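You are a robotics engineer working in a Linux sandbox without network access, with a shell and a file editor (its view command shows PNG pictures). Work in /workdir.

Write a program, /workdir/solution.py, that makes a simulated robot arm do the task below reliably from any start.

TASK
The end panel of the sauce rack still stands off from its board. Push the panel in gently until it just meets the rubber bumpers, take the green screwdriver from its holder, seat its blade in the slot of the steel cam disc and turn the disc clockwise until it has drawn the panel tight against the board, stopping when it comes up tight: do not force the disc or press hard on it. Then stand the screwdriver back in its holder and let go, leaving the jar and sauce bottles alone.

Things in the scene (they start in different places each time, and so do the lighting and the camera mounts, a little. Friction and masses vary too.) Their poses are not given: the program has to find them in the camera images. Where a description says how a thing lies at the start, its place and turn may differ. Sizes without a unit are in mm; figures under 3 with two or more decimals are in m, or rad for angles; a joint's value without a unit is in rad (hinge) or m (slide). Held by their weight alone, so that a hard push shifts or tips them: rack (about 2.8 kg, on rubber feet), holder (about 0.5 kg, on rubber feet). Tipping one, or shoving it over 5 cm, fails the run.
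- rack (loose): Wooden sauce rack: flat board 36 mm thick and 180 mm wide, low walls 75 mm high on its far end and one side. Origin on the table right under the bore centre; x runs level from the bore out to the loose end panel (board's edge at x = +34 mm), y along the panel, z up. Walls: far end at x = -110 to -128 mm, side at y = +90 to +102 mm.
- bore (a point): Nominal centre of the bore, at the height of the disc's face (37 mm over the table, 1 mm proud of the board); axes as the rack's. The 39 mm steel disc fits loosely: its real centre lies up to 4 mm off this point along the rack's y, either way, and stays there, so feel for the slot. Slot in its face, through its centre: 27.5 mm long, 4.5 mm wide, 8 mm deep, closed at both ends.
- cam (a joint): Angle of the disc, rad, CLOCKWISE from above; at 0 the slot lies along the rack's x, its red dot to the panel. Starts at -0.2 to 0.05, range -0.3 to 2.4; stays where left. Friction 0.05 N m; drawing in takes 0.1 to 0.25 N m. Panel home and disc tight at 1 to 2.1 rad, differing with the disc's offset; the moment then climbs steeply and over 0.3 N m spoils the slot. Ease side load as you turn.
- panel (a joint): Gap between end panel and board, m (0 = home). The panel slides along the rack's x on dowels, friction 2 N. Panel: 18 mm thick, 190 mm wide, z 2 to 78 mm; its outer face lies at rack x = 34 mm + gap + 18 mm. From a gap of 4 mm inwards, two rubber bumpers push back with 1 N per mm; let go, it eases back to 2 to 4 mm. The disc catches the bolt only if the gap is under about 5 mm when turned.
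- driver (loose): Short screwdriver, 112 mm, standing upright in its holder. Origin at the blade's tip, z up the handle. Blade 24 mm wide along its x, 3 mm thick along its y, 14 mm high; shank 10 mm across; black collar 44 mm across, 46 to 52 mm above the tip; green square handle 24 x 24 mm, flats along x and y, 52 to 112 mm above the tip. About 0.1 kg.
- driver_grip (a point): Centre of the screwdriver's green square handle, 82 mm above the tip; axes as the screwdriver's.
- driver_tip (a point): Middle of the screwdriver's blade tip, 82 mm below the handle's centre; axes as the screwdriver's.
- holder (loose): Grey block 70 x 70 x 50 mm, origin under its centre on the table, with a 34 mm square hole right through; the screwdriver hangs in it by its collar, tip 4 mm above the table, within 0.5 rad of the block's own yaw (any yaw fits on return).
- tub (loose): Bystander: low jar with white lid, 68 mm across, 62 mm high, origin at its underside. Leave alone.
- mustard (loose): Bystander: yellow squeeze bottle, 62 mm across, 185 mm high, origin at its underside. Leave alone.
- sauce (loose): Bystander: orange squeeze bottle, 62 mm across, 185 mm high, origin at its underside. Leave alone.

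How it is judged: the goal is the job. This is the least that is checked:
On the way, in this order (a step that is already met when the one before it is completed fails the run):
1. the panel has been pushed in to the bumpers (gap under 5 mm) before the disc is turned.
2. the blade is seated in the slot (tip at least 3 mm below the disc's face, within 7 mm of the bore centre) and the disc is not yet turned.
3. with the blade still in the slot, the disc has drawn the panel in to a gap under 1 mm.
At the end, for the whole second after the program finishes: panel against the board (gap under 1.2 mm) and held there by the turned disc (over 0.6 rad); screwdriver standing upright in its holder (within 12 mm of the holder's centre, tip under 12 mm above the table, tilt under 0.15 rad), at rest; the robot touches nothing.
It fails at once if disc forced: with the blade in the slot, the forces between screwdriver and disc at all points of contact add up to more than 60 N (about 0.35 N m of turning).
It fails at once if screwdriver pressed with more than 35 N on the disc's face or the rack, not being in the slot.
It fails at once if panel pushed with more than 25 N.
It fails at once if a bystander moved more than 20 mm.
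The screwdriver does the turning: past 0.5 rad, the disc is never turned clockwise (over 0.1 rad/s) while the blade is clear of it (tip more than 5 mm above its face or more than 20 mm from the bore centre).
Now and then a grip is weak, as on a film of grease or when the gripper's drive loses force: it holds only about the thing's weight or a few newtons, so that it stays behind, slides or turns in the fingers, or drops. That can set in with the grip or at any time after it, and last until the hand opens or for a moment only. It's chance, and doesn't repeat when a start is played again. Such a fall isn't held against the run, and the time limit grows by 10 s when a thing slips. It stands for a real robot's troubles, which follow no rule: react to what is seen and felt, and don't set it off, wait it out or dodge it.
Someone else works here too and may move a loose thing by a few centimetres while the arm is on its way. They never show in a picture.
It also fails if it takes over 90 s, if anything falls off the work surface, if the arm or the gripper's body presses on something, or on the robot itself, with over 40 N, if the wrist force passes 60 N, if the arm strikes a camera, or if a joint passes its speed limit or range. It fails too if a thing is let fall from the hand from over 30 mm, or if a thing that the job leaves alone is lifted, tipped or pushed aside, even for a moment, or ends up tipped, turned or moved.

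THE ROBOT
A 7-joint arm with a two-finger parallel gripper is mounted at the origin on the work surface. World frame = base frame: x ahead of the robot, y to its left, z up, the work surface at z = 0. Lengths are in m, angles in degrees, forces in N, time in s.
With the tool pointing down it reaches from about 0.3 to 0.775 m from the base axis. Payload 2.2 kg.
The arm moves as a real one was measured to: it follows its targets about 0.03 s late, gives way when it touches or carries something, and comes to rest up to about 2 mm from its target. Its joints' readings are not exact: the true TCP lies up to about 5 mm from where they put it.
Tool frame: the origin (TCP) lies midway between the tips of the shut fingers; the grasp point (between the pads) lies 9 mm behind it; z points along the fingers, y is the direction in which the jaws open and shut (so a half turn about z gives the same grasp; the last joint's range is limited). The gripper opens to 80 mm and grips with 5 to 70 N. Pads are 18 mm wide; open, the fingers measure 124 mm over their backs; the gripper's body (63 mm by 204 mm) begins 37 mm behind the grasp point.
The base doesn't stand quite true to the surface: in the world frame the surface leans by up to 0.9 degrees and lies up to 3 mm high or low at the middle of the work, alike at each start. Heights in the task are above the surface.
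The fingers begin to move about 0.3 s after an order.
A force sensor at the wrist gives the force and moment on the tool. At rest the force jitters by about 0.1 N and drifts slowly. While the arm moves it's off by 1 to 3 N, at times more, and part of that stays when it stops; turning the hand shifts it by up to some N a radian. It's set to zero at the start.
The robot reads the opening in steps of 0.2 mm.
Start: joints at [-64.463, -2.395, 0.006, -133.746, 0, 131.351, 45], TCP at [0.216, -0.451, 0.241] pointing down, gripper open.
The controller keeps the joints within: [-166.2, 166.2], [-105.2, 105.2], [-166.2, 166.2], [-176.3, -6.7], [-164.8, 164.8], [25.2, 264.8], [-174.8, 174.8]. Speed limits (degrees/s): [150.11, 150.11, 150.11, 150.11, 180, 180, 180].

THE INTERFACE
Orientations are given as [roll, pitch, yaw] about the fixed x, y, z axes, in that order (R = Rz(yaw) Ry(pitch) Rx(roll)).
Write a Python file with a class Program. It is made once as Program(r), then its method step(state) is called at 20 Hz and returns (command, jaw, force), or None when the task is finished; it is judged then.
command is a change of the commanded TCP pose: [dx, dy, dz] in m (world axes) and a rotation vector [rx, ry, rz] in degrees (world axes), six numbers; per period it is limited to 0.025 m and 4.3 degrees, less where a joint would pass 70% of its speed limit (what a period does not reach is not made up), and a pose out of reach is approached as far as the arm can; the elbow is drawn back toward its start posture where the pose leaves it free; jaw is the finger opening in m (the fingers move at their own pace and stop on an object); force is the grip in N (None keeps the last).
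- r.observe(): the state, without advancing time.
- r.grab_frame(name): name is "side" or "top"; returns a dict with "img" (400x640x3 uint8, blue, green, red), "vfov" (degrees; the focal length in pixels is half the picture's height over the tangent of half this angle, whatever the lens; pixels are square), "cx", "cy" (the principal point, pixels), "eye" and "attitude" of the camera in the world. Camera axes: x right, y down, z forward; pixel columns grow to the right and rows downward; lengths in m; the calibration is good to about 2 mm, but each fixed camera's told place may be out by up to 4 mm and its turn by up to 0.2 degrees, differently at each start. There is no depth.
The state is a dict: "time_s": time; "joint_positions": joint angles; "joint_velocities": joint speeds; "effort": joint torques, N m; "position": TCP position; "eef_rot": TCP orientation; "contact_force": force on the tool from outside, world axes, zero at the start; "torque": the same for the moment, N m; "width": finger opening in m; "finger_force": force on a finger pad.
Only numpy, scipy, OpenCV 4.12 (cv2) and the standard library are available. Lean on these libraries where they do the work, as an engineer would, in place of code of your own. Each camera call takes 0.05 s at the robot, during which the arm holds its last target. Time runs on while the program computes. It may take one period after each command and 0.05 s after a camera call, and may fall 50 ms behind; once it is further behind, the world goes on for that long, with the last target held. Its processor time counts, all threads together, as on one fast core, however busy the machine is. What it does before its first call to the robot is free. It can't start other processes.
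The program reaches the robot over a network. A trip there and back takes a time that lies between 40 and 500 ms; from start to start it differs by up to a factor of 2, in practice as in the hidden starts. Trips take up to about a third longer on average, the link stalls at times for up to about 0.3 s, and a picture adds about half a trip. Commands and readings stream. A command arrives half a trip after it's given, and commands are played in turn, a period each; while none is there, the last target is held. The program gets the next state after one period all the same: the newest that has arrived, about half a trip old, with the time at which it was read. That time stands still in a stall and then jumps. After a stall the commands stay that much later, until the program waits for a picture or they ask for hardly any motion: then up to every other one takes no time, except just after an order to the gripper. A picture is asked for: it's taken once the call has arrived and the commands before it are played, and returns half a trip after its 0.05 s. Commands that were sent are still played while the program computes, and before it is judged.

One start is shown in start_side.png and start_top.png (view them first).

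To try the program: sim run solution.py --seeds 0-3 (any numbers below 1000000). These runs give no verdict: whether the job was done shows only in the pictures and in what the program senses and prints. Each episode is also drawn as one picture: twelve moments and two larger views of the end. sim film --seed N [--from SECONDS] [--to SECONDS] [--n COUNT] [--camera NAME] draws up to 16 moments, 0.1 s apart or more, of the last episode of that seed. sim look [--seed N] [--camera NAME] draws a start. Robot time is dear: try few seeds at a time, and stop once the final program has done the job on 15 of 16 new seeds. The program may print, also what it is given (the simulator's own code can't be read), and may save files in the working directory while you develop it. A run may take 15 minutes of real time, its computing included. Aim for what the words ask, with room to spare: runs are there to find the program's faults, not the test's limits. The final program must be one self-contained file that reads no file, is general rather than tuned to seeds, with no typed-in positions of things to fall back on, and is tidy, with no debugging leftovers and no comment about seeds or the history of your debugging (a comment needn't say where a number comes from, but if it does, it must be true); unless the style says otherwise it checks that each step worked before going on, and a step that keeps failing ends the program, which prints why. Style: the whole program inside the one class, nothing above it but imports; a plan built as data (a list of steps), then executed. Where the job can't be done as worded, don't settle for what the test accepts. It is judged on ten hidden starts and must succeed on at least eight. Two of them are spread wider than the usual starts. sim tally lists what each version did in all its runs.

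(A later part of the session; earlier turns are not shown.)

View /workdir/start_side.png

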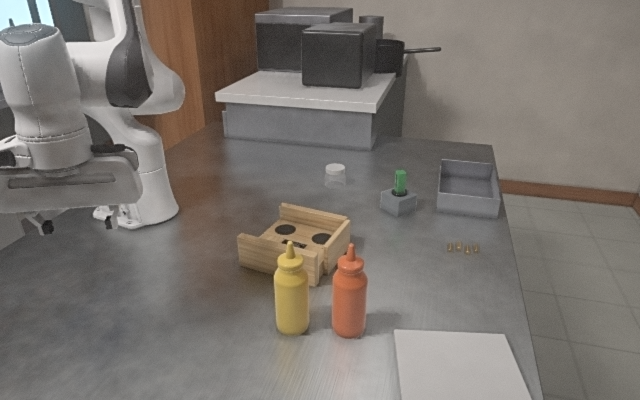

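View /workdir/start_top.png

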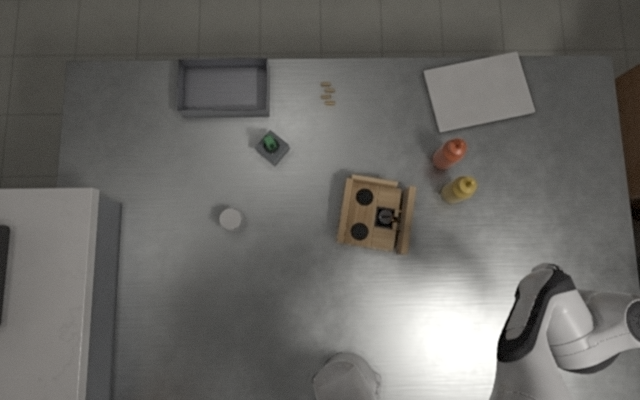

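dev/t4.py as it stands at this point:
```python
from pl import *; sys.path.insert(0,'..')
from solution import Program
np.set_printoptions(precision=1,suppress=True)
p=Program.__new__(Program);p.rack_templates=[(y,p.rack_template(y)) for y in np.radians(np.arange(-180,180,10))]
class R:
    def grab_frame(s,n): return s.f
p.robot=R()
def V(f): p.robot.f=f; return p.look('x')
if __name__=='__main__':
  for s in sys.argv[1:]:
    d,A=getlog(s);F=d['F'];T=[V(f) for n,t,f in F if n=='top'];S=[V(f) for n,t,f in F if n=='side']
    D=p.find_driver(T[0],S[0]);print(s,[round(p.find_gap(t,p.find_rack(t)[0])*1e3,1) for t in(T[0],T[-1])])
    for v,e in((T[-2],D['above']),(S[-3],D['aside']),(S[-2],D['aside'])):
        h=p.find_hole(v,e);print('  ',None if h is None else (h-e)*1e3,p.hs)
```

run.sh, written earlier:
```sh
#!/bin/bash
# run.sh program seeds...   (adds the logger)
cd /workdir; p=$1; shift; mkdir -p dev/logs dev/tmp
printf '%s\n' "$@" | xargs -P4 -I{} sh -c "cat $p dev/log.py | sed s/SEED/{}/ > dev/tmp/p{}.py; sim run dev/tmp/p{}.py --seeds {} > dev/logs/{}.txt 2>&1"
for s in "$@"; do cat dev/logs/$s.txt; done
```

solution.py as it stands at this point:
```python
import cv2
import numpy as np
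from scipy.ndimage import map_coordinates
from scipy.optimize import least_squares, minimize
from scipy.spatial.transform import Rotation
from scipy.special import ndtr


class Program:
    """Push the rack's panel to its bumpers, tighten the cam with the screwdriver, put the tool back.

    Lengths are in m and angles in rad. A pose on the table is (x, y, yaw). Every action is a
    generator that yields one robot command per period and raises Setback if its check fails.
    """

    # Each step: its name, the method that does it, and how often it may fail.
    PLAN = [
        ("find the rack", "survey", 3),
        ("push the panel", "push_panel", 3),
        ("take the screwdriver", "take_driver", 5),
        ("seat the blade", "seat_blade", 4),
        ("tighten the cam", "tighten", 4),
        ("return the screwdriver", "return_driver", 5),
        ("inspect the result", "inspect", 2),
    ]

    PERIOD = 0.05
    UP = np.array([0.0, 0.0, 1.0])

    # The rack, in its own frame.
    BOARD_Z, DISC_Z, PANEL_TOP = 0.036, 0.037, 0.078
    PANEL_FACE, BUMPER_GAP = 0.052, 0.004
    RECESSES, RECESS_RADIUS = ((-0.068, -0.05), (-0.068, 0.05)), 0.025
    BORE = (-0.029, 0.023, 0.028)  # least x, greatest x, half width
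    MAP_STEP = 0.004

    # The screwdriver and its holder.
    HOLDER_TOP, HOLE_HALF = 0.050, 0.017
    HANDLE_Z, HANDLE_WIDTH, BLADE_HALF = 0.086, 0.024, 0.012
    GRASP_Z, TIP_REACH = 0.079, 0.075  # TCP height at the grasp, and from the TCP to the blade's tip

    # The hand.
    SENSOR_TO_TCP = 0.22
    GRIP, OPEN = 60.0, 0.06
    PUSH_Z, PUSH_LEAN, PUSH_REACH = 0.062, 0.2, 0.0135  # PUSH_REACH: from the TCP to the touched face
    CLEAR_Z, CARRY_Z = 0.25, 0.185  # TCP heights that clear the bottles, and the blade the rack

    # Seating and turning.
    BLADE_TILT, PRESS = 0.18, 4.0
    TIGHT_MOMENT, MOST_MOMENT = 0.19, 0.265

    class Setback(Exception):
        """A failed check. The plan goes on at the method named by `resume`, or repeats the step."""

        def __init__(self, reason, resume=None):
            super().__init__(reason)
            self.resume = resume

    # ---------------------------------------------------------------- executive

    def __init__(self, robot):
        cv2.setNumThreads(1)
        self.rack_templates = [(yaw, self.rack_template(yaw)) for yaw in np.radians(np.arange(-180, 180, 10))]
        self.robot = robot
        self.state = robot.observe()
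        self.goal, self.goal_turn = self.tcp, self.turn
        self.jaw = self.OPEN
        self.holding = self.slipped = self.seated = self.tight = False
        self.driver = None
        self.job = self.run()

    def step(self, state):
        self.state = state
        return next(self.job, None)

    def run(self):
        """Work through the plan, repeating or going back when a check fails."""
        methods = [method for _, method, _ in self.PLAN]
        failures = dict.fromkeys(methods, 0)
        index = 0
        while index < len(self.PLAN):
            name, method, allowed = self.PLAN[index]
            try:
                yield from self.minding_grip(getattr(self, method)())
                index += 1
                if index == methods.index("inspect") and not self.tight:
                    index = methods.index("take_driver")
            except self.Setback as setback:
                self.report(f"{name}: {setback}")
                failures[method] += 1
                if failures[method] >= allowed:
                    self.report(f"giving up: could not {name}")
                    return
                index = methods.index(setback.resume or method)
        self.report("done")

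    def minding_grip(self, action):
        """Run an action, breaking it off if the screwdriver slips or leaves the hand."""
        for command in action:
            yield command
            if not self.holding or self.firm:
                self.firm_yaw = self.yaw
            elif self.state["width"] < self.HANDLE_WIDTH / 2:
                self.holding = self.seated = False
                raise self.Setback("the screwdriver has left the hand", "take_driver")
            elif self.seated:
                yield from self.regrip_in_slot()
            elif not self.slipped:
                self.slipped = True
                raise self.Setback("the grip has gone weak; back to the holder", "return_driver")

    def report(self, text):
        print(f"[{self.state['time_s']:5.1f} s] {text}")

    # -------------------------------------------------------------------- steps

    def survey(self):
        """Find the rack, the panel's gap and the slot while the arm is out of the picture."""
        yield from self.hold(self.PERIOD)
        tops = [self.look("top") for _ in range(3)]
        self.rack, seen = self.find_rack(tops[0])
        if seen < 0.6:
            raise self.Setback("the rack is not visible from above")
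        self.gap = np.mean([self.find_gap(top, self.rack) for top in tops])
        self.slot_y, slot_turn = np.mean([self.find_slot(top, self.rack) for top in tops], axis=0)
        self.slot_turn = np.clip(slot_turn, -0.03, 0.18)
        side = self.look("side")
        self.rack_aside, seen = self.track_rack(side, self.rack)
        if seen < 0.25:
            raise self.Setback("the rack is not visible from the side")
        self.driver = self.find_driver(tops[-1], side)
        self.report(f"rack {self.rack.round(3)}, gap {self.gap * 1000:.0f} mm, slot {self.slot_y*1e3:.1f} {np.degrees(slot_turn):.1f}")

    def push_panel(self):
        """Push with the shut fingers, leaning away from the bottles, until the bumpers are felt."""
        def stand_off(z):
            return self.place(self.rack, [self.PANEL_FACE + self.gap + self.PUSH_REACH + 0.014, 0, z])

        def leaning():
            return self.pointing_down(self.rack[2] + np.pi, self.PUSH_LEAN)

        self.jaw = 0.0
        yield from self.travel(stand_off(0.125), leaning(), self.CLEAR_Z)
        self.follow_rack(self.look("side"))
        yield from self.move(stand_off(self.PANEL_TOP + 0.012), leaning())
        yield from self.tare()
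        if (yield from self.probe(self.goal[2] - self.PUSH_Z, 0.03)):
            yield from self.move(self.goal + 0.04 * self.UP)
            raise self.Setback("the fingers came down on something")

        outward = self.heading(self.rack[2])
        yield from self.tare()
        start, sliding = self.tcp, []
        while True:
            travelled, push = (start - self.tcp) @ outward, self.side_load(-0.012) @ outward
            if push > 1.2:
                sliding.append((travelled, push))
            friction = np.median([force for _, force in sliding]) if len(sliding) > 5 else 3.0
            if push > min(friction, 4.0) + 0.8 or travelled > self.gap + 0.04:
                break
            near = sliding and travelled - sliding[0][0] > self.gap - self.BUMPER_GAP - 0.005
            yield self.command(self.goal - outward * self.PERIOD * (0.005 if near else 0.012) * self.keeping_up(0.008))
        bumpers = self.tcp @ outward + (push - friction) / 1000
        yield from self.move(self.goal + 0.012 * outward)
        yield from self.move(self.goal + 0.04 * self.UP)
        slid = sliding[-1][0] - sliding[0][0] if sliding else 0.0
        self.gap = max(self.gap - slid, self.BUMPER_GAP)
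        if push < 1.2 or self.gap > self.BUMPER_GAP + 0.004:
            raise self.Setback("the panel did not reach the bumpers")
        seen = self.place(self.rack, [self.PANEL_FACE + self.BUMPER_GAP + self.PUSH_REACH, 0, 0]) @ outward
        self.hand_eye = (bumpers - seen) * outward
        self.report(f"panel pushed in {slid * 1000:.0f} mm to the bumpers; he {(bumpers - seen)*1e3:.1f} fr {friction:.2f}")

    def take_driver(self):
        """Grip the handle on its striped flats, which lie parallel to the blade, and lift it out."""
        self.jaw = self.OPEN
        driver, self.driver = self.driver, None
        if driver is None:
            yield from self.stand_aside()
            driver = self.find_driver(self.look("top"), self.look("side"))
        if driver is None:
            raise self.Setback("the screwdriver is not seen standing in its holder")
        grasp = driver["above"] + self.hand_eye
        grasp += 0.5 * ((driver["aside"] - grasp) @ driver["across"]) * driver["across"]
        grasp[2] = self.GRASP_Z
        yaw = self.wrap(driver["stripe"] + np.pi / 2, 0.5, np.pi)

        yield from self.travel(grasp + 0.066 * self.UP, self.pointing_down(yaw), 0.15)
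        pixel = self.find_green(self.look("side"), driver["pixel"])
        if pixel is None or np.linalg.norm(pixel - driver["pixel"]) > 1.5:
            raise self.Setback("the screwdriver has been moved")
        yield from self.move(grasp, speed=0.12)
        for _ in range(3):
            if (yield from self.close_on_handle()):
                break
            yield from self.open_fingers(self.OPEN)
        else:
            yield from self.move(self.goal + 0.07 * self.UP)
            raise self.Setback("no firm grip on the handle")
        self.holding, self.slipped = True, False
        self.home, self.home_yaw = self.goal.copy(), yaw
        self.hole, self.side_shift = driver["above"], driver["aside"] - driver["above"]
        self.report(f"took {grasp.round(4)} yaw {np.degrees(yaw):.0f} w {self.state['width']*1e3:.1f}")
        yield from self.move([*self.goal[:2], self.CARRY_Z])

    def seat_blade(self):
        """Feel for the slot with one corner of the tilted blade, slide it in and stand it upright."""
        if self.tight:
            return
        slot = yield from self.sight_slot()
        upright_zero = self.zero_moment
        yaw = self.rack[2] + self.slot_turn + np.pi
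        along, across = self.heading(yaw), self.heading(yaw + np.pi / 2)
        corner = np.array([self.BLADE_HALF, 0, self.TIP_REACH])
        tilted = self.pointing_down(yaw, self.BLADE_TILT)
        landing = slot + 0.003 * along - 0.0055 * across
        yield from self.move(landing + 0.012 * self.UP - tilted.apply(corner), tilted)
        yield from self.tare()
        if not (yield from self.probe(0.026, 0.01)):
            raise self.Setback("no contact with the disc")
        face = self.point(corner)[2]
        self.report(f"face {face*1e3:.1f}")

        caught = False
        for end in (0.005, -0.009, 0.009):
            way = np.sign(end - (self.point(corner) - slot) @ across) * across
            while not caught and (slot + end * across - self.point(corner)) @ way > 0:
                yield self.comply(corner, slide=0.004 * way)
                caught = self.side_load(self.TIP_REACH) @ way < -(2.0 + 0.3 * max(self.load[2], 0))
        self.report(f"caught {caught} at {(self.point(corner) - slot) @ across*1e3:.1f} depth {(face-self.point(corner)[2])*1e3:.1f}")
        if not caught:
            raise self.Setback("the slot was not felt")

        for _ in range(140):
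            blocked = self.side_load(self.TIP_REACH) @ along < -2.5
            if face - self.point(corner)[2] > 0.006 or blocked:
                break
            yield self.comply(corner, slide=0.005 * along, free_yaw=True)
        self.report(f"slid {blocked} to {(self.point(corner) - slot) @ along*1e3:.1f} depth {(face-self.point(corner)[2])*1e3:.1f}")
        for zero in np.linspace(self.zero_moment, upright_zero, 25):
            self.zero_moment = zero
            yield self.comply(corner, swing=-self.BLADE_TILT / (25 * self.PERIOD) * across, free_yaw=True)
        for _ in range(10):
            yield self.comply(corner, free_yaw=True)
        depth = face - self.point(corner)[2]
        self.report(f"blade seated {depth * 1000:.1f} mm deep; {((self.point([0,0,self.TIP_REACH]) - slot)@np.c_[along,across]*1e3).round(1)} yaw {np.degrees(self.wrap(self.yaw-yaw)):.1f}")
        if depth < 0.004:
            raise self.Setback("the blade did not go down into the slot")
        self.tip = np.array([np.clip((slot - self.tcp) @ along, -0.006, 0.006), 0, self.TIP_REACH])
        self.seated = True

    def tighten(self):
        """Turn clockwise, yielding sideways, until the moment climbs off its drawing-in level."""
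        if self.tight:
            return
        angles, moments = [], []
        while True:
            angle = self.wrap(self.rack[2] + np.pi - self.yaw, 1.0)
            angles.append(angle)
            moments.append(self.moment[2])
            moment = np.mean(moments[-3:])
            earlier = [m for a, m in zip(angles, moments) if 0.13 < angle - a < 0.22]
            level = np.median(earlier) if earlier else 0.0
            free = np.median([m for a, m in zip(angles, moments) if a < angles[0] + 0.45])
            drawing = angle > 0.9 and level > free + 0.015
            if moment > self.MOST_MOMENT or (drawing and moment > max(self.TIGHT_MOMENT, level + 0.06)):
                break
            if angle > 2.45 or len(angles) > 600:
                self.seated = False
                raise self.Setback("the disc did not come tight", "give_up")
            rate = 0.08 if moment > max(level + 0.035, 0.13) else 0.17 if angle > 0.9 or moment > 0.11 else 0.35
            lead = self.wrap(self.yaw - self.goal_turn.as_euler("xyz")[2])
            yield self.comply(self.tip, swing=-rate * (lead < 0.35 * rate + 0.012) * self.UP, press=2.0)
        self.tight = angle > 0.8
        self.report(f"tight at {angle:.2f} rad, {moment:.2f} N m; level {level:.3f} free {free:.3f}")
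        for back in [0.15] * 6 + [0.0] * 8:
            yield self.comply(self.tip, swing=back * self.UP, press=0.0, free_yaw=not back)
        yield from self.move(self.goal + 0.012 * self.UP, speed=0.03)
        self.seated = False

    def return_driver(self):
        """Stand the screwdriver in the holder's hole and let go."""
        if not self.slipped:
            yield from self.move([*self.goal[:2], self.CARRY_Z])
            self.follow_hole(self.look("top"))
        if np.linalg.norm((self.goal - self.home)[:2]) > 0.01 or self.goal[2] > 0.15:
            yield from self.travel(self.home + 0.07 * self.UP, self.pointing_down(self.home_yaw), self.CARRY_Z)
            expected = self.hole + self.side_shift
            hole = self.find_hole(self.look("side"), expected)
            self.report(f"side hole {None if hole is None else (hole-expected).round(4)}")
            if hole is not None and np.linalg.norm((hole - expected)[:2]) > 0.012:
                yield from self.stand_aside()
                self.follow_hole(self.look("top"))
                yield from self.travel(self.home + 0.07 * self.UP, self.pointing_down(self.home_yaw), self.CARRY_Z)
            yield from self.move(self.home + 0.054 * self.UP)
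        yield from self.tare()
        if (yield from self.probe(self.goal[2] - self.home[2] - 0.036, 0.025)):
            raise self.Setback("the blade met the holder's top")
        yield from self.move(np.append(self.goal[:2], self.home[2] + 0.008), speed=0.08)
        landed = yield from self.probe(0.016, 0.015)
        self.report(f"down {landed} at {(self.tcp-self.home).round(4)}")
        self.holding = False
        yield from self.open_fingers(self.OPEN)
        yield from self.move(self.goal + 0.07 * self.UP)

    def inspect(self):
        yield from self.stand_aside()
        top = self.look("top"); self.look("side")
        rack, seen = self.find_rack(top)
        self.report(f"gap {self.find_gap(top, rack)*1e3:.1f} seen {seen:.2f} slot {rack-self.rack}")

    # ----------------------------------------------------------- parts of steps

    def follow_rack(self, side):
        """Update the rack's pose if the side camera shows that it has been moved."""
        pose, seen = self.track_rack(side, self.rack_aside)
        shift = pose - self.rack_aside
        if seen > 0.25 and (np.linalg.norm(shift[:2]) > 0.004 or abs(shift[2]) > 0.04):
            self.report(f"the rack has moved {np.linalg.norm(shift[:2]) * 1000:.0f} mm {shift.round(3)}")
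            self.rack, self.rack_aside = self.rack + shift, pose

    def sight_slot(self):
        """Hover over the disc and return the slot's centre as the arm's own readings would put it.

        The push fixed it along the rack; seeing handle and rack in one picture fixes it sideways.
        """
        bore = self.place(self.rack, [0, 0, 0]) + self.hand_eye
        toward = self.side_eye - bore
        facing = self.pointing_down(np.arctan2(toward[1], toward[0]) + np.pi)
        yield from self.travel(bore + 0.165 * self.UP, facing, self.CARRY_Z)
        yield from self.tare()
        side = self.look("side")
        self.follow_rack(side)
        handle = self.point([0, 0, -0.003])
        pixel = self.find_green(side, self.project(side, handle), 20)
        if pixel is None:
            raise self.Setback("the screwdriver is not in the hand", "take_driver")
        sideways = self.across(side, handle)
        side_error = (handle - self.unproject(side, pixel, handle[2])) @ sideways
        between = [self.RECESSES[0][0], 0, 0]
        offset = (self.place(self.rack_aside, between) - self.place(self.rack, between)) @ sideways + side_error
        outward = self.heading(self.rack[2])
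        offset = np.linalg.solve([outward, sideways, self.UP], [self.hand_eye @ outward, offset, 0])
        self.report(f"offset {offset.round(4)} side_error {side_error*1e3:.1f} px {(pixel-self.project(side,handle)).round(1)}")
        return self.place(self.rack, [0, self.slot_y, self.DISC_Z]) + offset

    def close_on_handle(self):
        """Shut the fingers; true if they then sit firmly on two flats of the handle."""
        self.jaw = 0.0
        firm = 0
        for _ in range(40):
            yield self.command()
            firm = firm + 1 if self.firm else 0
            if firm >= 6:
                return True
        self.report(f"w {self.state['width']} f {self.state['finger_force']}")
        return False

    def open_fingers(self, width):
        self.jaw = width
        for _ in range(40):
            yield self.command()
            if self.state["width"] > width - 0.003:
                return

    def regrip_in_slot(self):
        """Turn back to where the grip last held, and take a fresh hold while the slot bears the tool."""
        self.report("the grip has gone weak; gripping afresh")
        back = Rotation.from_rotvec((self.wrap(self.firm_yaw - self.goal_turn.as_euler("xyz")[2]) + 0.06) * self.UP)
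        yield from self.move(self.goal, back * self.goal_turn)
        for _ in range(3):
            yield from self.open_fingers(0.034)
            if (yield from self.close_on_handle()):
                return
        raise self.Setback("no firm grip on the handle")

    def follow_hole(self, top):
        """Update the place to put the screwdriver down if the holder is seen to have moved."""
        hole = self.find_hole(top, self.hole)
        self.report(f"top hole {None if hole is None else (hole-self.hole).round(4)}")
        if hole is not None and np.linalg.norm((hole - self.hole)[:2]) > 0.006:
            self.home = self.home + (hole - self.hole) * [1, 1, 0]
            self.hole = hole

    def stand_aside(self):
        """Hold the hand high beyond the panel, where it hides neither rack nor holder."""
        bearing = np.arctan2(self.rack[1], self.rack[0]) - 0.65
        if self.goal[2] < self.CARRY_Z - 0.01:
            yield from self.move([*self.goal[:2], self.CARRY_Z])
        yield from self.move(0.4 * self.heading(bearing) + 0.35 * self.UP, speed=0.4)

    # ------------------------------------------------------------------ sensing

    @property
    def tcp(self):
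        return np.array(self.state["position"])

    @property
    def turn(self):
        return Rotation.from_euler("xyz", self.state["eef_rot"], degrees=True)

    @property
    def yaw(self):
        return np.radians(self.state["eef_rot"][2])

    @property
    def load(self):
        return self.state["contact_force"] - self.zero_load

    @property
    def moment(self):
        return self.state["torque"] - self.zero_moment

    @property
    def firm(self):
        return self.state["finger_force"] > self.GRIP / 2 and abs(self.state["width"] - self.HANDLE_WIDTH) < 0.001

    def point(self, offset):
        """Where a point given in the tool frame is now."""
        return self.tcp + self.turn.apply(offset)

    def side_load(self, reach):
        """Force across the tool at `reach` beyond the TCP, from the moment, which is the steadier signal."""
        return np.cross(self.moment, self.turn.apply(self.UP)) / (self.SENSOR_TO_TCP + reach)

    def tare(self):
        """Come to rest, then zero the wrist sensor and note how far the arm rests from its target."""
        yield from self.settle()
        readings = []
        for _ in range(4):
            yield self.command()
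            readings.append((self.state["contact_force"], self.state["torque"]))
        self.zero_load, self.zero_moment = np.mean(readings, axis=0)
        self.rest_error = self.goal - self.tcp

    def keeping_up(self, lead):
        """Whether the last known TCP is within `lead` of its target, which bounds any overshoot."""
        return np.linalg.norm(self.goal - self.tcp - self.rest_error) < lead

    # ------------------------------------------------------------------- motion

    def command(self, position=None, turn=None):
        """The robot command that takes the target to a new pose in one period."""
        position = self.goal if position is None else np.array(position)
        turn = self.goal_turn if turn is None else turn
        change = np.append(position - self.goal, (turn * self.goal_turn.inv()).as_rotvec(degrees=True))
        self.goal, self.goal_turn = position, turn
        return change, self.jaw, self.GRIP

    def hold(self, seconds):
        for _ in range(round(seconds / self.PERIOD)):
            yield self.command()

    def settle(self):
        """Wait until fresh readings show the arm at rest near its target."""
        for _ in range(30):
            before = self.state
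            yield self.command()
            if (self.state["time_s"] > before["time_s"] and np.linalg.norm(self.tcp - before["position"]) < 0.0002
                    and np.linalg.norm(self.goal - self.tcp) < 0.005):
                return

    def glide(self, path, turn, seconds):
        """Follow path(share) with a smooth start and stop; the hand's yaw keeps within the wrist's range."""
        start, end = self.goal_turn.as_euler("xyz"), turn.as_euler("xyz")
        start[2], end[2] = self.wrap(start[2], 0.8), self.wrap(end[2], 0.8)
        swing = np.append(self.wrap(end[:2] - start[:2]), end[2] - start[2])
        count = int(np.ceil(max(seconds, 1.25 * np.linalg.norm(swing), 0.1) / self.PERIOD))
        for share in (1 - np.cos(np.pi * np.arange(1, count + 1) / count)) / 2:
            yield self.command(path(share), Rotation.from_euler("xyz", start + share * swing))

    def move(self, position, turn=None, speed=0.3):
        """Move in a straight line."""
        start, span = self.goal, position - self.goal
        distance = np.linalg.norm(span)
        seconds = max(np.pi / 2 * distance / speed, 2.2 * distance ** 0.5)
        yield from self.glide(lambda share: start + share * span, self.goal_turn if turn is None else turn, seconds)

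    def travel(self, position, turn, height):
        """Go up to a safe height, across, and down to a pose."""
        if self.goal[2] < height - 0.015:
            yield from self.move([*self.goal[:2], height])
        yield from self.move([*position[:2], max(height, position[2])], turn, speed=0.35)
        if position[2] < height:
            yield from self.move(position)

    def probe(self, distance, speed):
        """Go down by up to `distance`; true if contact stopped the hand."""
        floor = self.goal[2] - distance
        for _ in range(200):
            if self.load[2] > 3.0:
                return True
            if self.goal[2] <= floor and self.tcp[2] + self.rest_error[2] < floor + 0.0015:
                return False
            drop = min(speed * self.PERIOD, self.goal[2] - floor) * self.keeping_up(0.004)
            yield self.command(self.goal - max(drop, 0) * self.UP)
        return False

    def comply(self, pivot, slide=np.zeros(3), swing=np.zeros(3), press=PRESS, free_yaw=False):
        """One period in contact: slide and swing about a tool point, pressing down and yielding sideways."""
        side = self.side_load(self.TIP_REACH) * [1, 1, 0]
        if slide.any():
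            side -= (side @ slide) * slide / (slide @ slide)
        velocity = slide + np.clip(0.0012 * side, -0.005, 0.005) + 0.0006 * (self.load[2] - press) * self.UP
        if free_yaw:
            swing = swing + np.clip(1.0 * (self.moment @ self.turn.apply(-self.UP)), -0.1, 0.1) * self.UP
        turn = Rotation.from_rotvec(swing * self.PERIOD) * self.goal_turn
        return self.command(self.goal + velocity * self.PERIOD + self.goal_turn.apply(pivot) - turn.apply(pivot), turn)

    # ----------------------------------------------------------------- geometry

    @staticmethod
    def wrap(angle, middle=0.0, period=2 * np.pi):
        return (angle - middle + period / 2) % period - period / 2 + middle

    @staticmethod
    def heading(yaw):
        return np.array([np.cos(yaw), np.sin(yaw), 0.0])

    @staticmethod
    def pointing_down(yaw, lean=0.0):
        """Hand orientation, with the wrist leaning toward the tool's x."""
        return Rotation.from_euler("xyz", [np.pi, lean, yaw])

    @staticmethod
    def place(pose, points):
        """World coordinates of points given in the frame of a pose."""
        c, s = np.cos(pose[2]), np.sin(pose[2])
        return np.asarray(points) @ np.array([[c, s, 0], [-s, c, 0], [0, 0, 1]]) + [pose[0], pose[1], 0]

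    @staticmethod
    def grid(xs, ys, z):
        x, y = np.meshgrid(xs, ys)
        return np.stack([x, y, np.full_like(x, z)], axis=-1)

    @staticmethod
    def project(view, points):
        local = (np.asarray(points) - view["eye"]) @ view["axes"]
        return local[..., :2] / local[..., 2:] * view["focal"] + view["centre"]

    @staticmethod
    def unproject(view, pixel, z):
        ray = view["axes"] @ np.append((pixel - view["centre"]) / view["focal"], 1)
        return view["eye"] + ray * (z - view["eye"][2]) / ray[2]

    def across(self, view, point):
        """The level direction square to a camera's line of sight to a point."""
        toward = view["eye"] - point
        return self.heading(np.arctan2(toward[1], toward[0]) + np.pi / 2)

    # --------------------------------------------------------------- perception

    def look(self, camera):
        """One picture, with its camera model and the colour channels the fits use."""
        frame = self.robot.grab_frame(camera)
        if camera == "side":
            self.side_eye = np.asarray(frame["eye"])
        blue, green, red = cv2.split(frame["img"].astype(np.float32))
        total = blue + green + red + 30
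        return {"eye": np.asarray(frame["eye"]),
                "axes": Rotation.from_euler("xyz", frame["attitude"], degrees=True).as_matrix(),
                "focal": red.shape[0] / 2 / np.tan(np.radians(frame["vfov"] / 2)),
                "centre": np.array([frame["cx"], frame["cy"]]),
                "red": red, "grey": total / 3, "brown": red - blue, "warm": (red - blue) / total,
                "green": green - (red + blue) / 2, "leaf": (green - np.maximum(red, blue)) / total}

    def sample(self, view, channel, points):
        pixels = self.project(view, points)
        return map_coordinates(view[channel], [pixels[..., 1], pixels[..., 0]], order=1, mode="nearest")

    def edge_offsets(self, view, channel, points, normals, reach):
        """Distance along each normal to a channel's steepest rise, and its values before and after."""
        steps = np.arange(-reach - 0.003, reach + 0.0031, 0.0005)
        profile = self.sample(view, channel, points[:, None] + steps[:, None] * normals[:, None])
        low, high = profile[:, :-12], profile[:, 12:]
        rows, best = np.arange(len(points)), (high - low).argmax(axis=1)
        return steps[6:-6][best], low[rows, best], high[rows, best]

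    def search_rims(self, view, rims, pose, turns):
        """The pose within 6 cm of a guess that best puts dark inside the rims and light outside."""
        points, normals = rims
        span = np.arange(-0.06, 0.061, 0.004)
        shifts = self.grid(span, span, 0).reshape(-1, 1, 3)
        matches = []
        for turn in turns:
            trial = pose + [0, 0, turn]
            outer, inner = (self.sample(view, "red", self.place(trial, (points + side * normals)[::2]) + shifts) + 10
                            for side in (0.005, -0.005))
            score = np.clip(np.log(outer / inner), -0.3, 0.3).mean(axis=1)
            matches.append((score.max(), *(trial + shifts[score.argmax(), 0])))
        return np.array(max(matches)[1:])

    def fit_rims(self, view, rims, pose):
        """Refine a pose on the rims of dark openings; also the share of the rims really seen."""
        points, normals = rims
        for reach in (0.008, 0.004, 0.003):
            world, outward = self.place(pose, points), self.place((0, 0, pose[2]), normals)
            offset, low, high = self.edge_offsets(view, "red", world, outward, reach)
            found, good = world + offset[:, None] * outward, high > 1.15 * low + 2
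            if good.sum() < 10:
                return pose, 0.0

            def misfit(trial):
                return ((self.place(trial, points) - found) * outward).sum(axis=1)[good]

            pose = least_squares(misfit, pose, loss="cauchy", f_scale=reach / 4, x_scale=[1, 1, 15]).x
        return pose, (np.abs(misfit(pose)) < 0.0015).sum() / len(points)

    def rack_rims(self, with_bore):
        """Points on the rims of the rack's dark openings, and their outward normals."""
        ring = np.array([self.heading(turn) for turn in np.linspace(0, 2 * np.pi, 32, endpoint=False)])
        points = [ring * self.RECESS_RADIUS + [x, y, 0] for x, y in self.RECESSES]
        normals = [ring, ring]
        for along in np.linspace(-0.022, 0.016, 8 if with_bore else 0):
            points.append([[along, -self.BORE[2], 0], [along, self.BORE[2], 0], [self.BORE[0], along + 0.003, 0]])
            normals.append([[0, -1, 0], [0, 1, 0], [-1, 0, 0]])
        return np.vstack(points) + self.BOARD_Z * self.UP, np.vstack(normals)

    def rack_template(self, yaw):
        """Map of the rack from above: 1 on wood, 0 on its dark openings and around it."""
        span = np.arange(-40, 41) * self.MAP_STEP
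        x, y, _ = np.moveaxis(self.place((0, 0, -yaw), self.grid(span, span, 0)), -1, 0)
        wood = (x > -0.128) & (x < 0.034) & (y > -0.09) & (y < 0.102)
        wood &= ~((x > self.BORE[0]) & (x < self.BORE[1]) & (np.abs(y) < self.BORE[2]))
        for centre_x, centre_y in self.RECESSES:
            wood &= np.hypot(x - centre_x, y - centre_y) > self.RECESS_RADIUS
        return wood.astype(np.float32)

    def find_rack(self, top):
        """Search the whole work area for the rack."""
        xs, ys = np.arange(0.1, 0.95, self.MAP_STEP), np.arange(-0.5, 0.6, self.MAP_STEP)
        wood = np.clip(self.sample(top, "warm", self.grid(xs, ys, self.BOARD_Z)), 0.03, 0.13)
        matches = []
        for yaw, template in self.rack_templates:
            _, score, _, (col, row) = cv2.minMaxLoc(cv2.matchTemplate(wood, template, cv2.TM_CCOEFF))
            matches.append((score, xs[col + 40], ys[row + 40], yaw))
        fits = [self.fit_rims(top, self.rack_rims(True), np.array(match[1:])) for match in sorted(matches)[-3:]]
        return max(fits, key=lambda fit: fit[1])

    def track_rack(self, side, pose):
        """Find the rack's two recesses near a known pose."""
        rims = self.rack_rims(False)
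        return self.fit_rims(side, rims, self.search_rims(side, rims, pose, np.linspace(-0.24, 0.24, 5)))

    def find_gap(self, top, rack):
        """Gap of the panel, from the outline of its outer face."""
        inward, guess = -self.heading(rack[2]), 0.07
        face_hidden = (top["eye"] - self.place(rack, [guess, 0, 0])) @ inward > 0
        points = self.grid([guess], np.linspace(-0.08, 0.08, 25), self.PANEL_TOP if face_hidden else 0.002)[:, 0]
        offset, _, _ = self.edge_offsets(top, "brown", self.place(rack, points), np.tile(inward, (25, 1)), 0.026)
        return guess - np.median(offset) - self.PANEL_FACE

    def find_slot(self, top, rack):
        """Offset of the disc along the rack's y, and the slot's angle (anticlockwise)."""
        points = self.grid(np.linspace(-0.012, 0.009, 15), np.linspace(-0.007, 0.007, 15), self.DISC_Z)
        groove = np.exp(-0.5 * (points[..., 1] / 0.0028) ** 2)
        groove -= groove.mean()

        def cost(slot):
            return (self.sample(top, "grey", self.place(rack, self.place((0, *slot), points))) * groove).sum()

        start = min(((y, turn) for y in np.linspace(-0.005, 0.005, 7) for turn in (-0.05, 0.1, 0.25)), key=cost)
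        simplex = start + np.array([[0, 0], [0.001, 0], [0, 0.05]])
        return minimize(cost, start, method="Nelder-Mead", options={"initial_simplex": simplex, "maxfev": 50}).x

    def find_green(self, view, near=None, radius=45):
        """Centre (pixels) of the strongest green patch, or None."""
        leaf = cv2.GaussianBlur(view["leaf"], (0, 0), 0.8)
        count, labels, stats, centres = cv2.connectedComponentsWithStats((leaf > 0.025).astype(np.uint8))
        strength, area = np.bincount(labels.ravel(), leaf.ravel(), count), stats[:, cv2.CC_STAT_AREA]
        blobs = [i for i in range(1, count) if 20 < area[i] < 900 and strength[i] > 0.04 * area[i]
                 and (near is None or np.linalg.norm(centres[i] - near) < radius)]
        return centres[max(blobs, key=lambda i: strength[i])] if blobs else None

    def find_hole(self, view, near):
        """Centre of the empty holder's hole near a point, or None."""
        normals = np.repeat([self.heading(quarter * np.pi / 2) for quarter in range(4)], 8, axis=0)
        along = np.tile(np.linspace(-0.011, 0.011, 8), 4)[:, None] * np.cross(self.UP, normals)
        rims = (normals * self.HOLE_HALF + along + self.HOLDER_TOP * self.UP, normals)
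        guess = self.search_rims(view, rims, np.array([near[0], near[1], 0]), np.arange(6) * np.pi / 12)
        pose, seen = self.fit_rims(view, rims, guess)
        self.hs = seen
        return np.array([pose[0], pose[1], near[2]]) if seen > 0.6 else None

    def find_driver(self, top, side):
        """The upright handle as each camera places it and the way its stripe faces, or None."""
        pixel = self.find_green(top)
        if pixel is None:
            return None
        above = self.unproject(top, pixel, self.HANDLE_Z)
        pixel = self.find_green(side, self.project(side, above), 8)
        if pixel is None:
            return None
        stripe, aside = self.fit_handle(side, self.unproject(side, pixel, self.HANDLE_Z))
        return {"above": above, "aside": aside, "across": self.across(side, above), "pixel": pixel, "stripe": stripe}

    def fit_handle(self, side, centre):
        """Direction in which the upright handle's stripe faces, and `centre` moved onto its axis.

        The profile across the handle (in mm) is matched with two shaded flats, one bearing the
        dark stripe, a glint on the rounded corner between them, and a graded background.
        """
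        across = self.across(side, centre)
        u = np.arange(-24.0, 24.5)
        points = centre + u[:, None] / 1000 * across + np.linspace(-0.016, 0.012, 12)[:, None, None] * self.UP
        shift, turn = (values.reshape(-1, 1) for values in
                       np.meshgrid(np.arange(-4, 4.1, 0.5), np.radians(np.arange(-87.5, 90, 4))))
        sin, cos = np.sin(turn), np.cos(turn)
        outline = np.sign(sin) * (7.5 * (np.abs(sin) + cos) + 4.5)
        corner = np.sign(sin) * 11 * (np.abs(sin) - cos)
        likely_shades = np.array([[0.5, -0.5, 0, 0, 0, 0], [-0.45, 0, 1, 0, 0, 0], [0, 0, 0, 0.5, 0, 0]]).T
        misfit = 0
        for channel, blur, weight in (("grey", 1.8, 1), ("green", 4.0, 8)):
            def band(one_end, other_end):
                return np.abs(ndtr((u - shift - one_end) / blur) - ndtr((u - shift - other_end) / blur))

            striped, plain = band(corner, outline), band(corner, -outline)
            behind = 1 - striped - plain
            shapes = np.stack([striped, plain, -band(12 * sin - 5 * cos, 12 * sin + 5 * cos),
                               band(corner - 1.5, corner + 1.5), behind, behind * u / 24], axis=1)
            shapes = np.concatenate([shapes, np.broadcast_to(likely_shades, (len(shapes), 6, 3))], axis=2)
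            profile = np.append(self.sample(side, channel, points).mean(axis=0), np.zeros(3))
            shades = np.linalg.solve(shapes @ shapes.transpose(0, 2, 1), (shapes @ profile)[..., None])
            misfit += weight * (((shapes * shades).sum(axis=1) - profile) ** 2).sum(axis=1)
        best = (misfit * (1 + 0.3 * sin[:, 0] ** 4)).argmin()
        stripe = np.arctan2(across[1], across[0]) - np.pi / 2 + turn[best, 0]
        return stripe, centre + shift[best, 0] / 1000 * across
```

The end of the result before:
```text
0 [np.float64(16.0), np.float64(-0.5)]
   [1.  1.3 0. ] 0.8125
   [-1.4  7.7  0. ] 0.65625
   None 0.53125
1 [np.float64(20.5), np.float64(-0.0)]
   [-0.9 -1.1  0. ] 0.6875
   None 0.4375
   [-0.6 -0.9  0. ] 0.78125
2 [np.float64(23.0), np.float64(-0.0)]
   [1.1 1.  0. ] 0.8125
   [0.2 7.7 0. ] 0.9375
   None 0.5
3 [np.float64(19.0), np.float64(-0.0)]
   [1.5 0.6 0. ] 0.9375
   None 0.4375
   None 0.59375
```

```bash
cd /workdir/dev; cat > t5.py <<'E'
from t4 import *
I=[]
for s in sys.argv[1:]:
    d,A=getlog(s);F=d['F'];T=[V(f) for n,t,f in F if n=='top'];Sf=[f for n,t,f in F if n=='side'];D=p.find_driver(T[0],V(Sf[0]))
    for f in Sf[-3:-1]:
        u,v=proj(f,D['aside']*[1,1,0]+[0,0,.05]).astype(int);I.append(cv2.resize(cv2.convertScaleAbs(f['img'][v-35:v+25,u-30:u+30],alpha=1.5),None,fx=7,fy=7,interpolation=cv2.INTER_CUBIC))
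cv2.imwrite('f.png',tile(I,4))
E
python3 t5.py 0 1 2 3
```

View /workdir/dev/f.png

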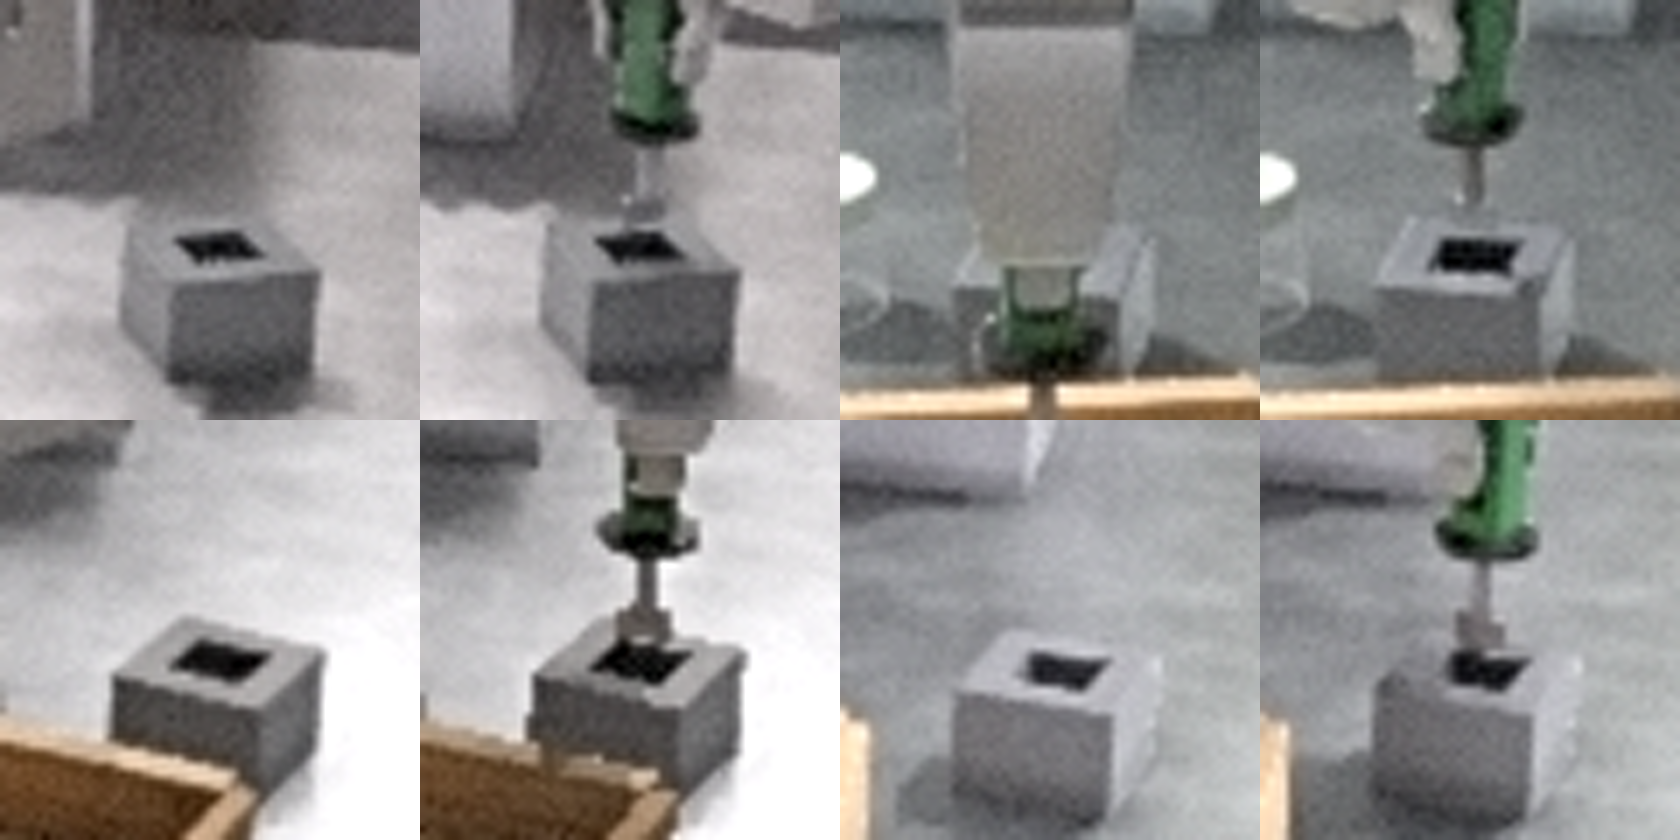

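```bash
cd /workdir; cat > dev/ed.py <<'E'
s=open('/workdir/solution.py').read()
def rep(a,b):
    global s
    assert s.count(a)==1,(s.count(a),a)
    s=s.replace(a,b)
def between(a,b,new):
    global s
    i=s.index(a);j=s.index(b,i);s=s[:i]+new+s[j:]
def save(): open('/workdir/solution.py','w').write(s)
E
python3 - <<'E'
import sys;sys.path.insert(0,'dev')
from ed import *
rep('''                if index == methods.index("inspect") and not self.tight:
                    index = methods.index("take_driver")
''','')
rep('''                yield from self.regrip_in_slot()
''','''                yield from self.regrip_in_slot()
                raise self.Setback("the grip went weak and was taken afresh")
''')
rep('''        self.report("the grip has gone weak; gripping afresh")
''','')
rep('''        self.seated = True
''','''        self.seated = True
        self.curve = []
''')
between('    def tighten','    def inspect','''    def tighten(self):
        """Turn clockwise, yielding sideways, until the moment climbs off its drawing-in level."""
        deadline = self.state["time_s"] + 25
        while not self.tight:
            angle = self.wrap(self.rack[2] + np.pi - self.yaw, 1.0)
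            self.curve.append((angle, self.moment[2]))
            angles, moments = np.transpose(self.curve)
            moment, free = moments[-3:].mean(), np.median(moments[angles < angles[0] + 0.45])
            earlier = moments[np.abs(angle - 0.18 - angles) < 0.05]
            level = np.median(earlier) if len(earlier) else free
            drawing = level > free + 0.015
            if moment > self.MOST_MOMENT or (drawing and moment > max(self.TIGHT_MOMENT, level + 0.06)):
                if angle < 0.85:
                    yield from self.leave_slot()
                    raise self.Setback("the disc jammed early", "seat_blade")
                self.tight = True
                self.report(f"tight at {angle:.2f} rad, {moment:.2f} N m; level {level:.3f} free {free:.3f}")
            elif angle > 2.4 or self.state["time_s"] > deadline:
                raise self.Setback("the disc does not come tight")
            else:
                self.slot_turn = min(self.slot_turn, 0.1 - angle)
                rate = 0.08 if moment > max(level + 0.035, 0.13) else 0.17 if angle > 0.9 or moment > 0.11 else 0.35
                lead = self.wrap(self.yaw - self.goal_turn.as_euler("xyz")[2])
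                yield self.comply(self.tip, swing=-rate * (lead < 0.35 * rate + 0.012) * self.UP, press=2.0)

    def return_driver(self):
        """Stand the screwdriver in the holder's hole and let go."""
        if self.seated:
            yield from self.leave_slot()
        if not self.slipped:
            yield from self.move([*self.goal[:2], self.CARRY_Z])
            self.follow_hole(self.look("top"))
        if np.linalg.norm((self.goal - self.home)[:2]) > 0.01 or self.goal[2] > 0.16:
            yield from self.hover_over_hole()
        yield from self.tare()
        yield from self.probe(self.goal[2] - self.home[2] + 0.008, 0.03, lead=0.005)
        self.report(f"down at {(self.tcp-self.home).round(4)}")
        if self.tcp[2] - self.home[2] > 0.04:
            raise self.Setback("the blade met the holder's top")
        self.holding = False
        yield from self.open_fingers(self.OPEN)
        yield from self.move(self.goal + 0.07 * self.UP)
        if not self.tight:
            raise self.Setback("the screwdriver was set down for a fresh grip", "take_driver")

''')
rep('''    def follow_hole(self''','''    def leave_slot(self):
        """Take the load off the blade and draw it out."""
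        for back in [0.15] * 6 + [0.0] * 6:
            yield self.comply(self.tip, swing=back * self.UP, press=0.0, free_yaw=not back)
        self.seated = False
        yield from self.move(self.goal + 0.012 * self.UP, speed=0.04)

    def hover_over_hole(self):
        """Bring the blade just above the hole, looking again from above if the holder has been moved."""
        upright = self.pointing_down(self.home_yaw)
        yield from self.travel(self.home + 0.07 * self.UP, upright, self.CARRY_Z)
        side, expected = self.look("side"), self.hole + self.side_shift
        hole = self.find_hole(side, expected)
        self.report(f"side hole {None if hole is None else (hole-expected).round(4)} {self.hs:.2f}")
        if hole is not None and np.linalg.norm(self.project(side, hole) - self.project(side, expected)) > 2.5:
            yield from self.stand_aside()
            self.follow_hole(self.look("top"))
            yield from self.travel(self.home + 0.07 * self.UP, upright, self.CARRY_Z)
        yield from self.move(self.home + 0.054 * self.UP)

    def follow_hole(self''')
rep('''(hole-self.hole).round(4)}")''','''(hole-self.hole).round(4)} {self.hs:.2f}")''')
rep('def probe(self, distance, speed):','def probe(self, distance, speed, lead=0.004):')
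rep('self.keeping_up(0.004)','self.keeping_up(lead)')
rep('for side in (0.005, -0.005))','for side in (0.007, -0.007))')
rep('''        return np.array(max(matches)[1:])''','''        return np.array(max(matches)[1:]), max(matches)[0]''')
rep('light outside."""','light outside, and its contrast."""')
rep('''        return self.fit_rims(side, rims, self.search_rims(side, rims, pose, np.linspace(-0.24, 0.24, 5)))''','''        guess, _ = self.search_rims(side, rims, pose, np.linspace(-0.24, 0.24, 5))
        return self.fit_rims(side, rims, guess)''')
between('        guess = self.search_rims(view','    def find_driver','''        guess, contrast = self.search_rims(view, rims, np.array([near[0], near[1], 0]), np.arange(6) * np.pi / 12)
        self.hs = contrast
        if contrast < 0.21:
            return None
        pose, _ = self.fit_rims(view, rims, guess)
        return np.array([pose[0], pose[1], near[2]])

''')
save()
E
cd dev; python3 t4.py 0 1 2 3; ./run.sh solution.py 4 5 6 7 8 9 10 11 | grep -v -e '1 run' -e drawn -e printed
```

```text
0 [np.float64(16.0), np.float64(-0.5)]
   [0.5 1.2 0. ] 0.3
   [-1.5  8.3  0. ] 0.3
   [-1.6  8.4  0. ] 0.3
1 [np.float64(20.5), np.float64(-0.0)]
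   [-0.9 -1.1  0. ] 0.3
   [ 25.  -54.6   0. ] 0.23261878
   [-0.6 -0.9  0. ] 0.3
2 [np.float64(23.0), np.float64(-0.0)]
   [1.1 1.3 0. ] 0.3
   [0.2 7.7 0. ] 0.3
   [0.2 7.5 0. ] 0.3
3 [np.float64(19.0), np.float64(-0.0)]
   [1.5 0.4 0. ] 0.3
   [-0.4  2.2  0. ] 0.3
   [5.6 2.5 0. ] 0.3
seed 4: ran (50.98 s)
  peaks (forces smoothed over 0.04 s; joint_speed as a share of its limit): {'wrist_N': 9.35, 'joint_speed': 0.55}
    [  0.0 s] rack [ 0.55   0.032 -1.823], gap 17 mm, slot 3.1 4.1
    [ 12.1 s] panel pushed in 15 mm to the bumpers; he -2.3 fr 1.98
    [ 16.3 s] took [0.6299 0.2277 0.079 ] yaw 17 w 24.2
    [ 20.0 s] offset [0.0044 0.0013 0.    ] side_error 4.1 px [-1.7 -0. ]
    [ 22.9 s] face 37.5
    [ 25.5 s] caught True at 1.9 depth 2.6
    [ 27.4 s] slid True to 8.0 depth 5.9
    [ 29.2 s] blade seated 8.6 mm deep; [-4.4 -0.1] yaw 1.9
    [ 38.6 s] tight at 1.96 rad, 0.19 N m; level 0.074 free 0.052
    [ 40.3 s] top hole [0.0015 0.0007 0.    ] 0.30
    [ 42.3 s] side hole [ 0.0011 -0.0032  0.    ] 0.30
    [ 45.1 s] down at [-0.0011 -0.0012 -0.0003]
    [ 49.2 s] gap -1.0 seen 0.86 slot [-0.0003501   0.00018581 -0.00213859]
    [ 49.2 s] done
seed 5: ran (78.73 s, 0.07 s of it while the program computed)
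  peaks (forces smoothed over 0.04 s; joint_speed as a share of its limit): {'wrist_N': 10.04, 'joint_speed': 0.5}
    [  0.0 s] rack [ 0.614 -0.048 -1.705], gap 22 mm, slot 2.7 5.9
    [ 12.0 s] panel pushed in 20 mm to the bumpers; he 0.4 fr 2.04
    [ 19.0 s] w 0.027674 f 54.57219678690308
    [ 21.7 s] w 0.026260000000000002 f 55.95724664221052
    [ 24.5 s] w 0.026058 f 56.228964573238045
    [ 25.8 s] take the screwdriver: no firm grip on the handle
    [ 34.7 s] w 0.025048 f 54.95687660402169
    [ 37.6 s] w 0.025048 f 55.297606208468295
    [ 39.9 s] took [0.4188 0.2565 0.079 ] yaw -58 w 24.8
    [ 45.1 s] offset [ 0.0014 -0.0006  0.    ] side_error 1.1 px [-0.5  0.6]
    [ 47.6 s] face 38.8
    [ 49.6 s] caught True at -1.4 depth 0.1
    [ 53.0 s] slid True to 15.1 depth 5.3
    [ 54.7 s] blade seated 4.7 mm deep; [ 3.1 -2.7] yaw -2.3
    [ 65.5 s] tight at 2.21 rad, 0.19 N m; level 0.076 free 0.057
    [ 67.2 s] top hole [0.0026 0.0017 0.    ] 0.30
    [ 69.6 s] side hole [0.0014 0.0076 0.    ] 0.30
    [ 72.7 s] down at [-0.0006 -0.0015 -0.0005]
    [ 76.8 s] gap -0.0 seen 0.91 slot [-0.00020899 -0.00014563 -0.00044699]
    [ 76.8 s] done
seed 6: ran (54.46 s, 0.05 s of it while the program computed)
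  peaks (forces smoothed over 0.04 s; joint_speed as a share of its limit): {'wrist_N': 9.4, 'joint_speed': 0.51}
    [  0.0 s] rack [ 0.468  0.071 -1.64 ], gap 18 mm, slot 2.3 10.1
    [ 12.5 s] panel pushed in 16 mm to the bumpers; he -2.1 fr 1.98
    [ 18.1 s] took [0.4477 0.2999 0.079 ] yaw -27 w 23.6
    [ 22.8 s] offset [0.0026 0.002  0.    ] side_error -1.3 px [0.5 0.7]
    [ 25.7 s] face 38.5
    [ 27.8 s] caught True at 0.5 depth 2.9
    [ 29.5 s] slid False to 8.0 depth 6.0
    [ 31.3 s] blade seated 7.9 mm deep; [-2.5 -0.7] yaw -1.4
    [ 41.0 s] tight at 2.03 rad, 0.20 N m; level 0.121 free 0.052
    [ 42.7 s] top hole [ 0.0005 -0.001   0.    ] 0.29
    [ 44.5 s] side hole [-0.0014  0.0046  0.    ] 0.30
    [ 48.3 s] down at [-0.0002 -0.0012 -0.0001]
    [ 52.5 s] gap -0.5 seen 0.93 slot [ 1.63977662e-04 -2.85308029e-05  2.12114361e-03]
    [ 52.5 s] done
seed 7: ran (54.12 s)
  peaks (forces smoothed over 0.04 s; joint_speed as a share of its limit): {'wrist_N': 8.1, 'joint_speed': 0.63}
    [  0.0 s] rack [ 0.43  0.03 -1.73], gap 18 mm, slot 3.4 2.9
    [ 12.6 s] panel pushed in 15 mm to the bumpers; he -2.3 fr 1.97
    [ 17.2 s] took [0.6528 0.2063 0.079 ] yaw 39 w 23.6
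    [ 20.5 s] offset [0.0022 0.002  0.    ] side_error 3.7 px [-1.6 -0.8]
    [ 23.6 s] face 35.0
    [ 25.9 s] caught True at 1.2 depth 2.5
    [ 27.6 s] slid True to 6.9 depth 5.5
    [ 29.3 s] blade seated 8.5 mm deep; [-4.6 -0.3] yaw -0.4
    [ 39.0 s] tight at 2.05 rad, 0.19 N m; level 0.088 free 0.056
    [ 40.7 s] top hole [0.0041 0.001  0.    ] 0.30
    [ 43.0 s] side hole [ 0.0013 -0.0013  0.    ] 0.30
    [ 48.3 s] down at [-0.0009 -0.001  -0.0004]
    [ 52.4 s] gap -0.0 seen 0.90 slot [-7.69490161e-05 -4.50023539e-05 -2.47847617e-03]
    [ 52.4 s] done
seed 8: ran (51.54 s)
  peaks (forces smoothed over 0.04 s; joint_speed as a share of its limit): {'wrist_N': 12.35, 'joint_speed': 0.49}; upsets: ['rack was moved 16 mm at 5.0 s']
    [  0.0 s] rack [ 0.474  0.018 -1.401], gap 14 mm, slot -0.6 5.2
    [  5.0 s] the rack has moved 16 mm [ 0.01   0.013 -0.001]
    [ 12.1 s] panel pushed in 11 mm to the bumpers; he -1.4 fr 1.85
    [ 18.0 s] took [0.3664 0.2322 0.079 ] yaw -26 w 23.6
    [ 22.7 s] offset [0.0012 0.0016 0.    ] side_error 2.8 px [-1.2  1.7]
    [ 25.3 s] face 39.6
    [ 27.9 s] caught True at 2.0 depth 2.6
    [ 29.8 s] slid False to 10.7 depth 6.1
    [ 31.5 s] blade seated 7.5 mm deep; [-1.1  0.8] yaw 0.4
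    [ 39.7 s] tight at 1.77 rad, 0.19 N m; level 0.083 free 0.049
    [ 41.4 s] top hole [ 0.0002 -0.0003  0.    ] 0.30
    [ 43.2 s] side hole [-0.0017  0.002   0.    ] 0.24
    [ 46.2 s] down at [-0.0006 -0.0011 -0.0002]
    [ 49.9 s] gap -1.0 seen 0.92 slot [-6.36811922e-04 -1.84072692e-04  1.98629409e-07]
    [ 49.9 s] done
seed 9: ran (51.92 s)
  peaks (forces smoothed over 0.04 s; joint_speed as a share of its limit): {'wrist_N': 9.61, 'joint_speed': 0.51}; upsets: ['rack was moved 22 mm at 4.9 s']
    [  0.0 s] rack [ 0.488 -0.055 -1.406], gap 22 mm, slot 0.5 2.8
    [  5.1 s] the rack has moved 22 mm [-0.019 -0.011 -0.004]
    [ 12.6 s] panel pushed in 20 mm to the bumpers; he 1.0 fr 1.83
    [ 17.7 s] took [0.5188 0.2315 0.079 ] yaw -1 w 23.8
    [ 21.9 s] offset [-0.0045 -0.0017  0.    ] side_error 3.1 px [-1.4 -0.1]
    [ 24.5 s] face 38.0
    [ 26.7 s] caught True at 1.4 depth 2.6
    [ 28.6 s] slid False to 10.4 depth 6.0
    [ 30.4 s] blade seated 7.8 mm deep; [-1.3  0.1] yaw 0.5
    [ 39.0 s] tight at 1.85 rad, 0.19 N m; level 0.110 free 0.052
    [ 40.7 s] top hole [0.0006 0.0007 0.    ] 0.30
    [ 42.9 s] side hole [ 0.0014 -0.0063  0.    ] 0.30
    [ 46.0 s] down at [-0.0009 -0.0012 -0.0004]
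    [ 50.2 s] gap -0.0 seen 0.95 slot [-0.00031601  0.00046984  0.00592615]
    [ 50.2 s] done
seed 10: ran (35.62 s)
  peaks (forces smoothed over 0.04 s; joint_speed as a share of its limit): {'wrist_N': 3.41, 'joint_speed': 0.5}
    [  0.0 s] rack [ 0.496 -0.062 -1.783], gap 16 mm, slot 0.1 5.8
    [ 12.2 s] panel pushed in 13 mm to the bumpers; he -0.7 fr 1.93
    [ 17.1 s] took [0.5397 0.224  0.079 ] yaw -14 w 23.6
    [ 21.5 s] seat the blade: the screwdriver is not in the hand
    [ 22.1 s] take the screwdriver: the grip has gone weak; back to the holder
    [ 25.2 s] side hole [-0.0001 -0.003   0.    ] 0.30
    [ 29.0 s] down at [-0.0008 -0.0011 -0.0066]
    [ 29.6 s] return the screwdriver: the screwdriver was set down for a fresh grip
    [ 32.5 s] take the screwdriver: the screwdriver is not seen standing in its holder
    [ 33.0 s] take the screwdriver: the screwdriver is not seen standing in its holder
    [ 33.5 s] take the screwdriver: the screwdriver is not seen standing in its holder
    [ 33.9 s] take the screwdriver: the screwdriver is not seen standing in its holder
    [ 33.9 s] giving up: could not take the screwdriver
seed 11: ran (57.95 s)
  peaks (forces smoothed over 0.04 s; joint_speed as a share of its limit): {'wrist_N': 13.94, 'joint_speed': 0.59}
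    [  0.0 s] rack [ 0.582 -0.078 -1.853], gap 19 mm, slot 2.2 10.4
    [ 12.2 s] panel pushed in 16 mm to the bumpers; he -1.0 fr 1.90
    [ 18.8 s] w 0.024038 f 4.841084852814674
    [ 21.0 s] took [0.3225 0.4    0.079 ] yaw 1 w 23.6
    [ 25.4 s] offset [ 0.0047 -0.0003  0.    ] side_error 0.6 px [-0.2 -1.3]
    [ 27.7 s] face 43.8
    [ 29.8 s] caught True at -0.0 depth 3.2
    [ 31.1 s] slid False to 8.0 depth 6.1
    [ 32.9 s] blade seated 8.1 mm deep; [-3.7 -0.4] yaw -2.4
    [ 42.7 s] tight at 2.04 rad, 0.19 N m; level 0.093 free 0.060
    [ 44.4 s] top hole [0.0006 0.0005 0.    ] 0.30
    [ 47.6 s] side hole [ 0.0007 -0.001   0.    ] 0.30
    [ 51.3 s] down at [-0.0003 -0.0015 -0.0004]
    [ 56.0 s] gap -0.5 seen 0.91 slot [8.07184967e-06 2.96334775e-05 4.35598679e-03]
    [ 56.0 s] done
```

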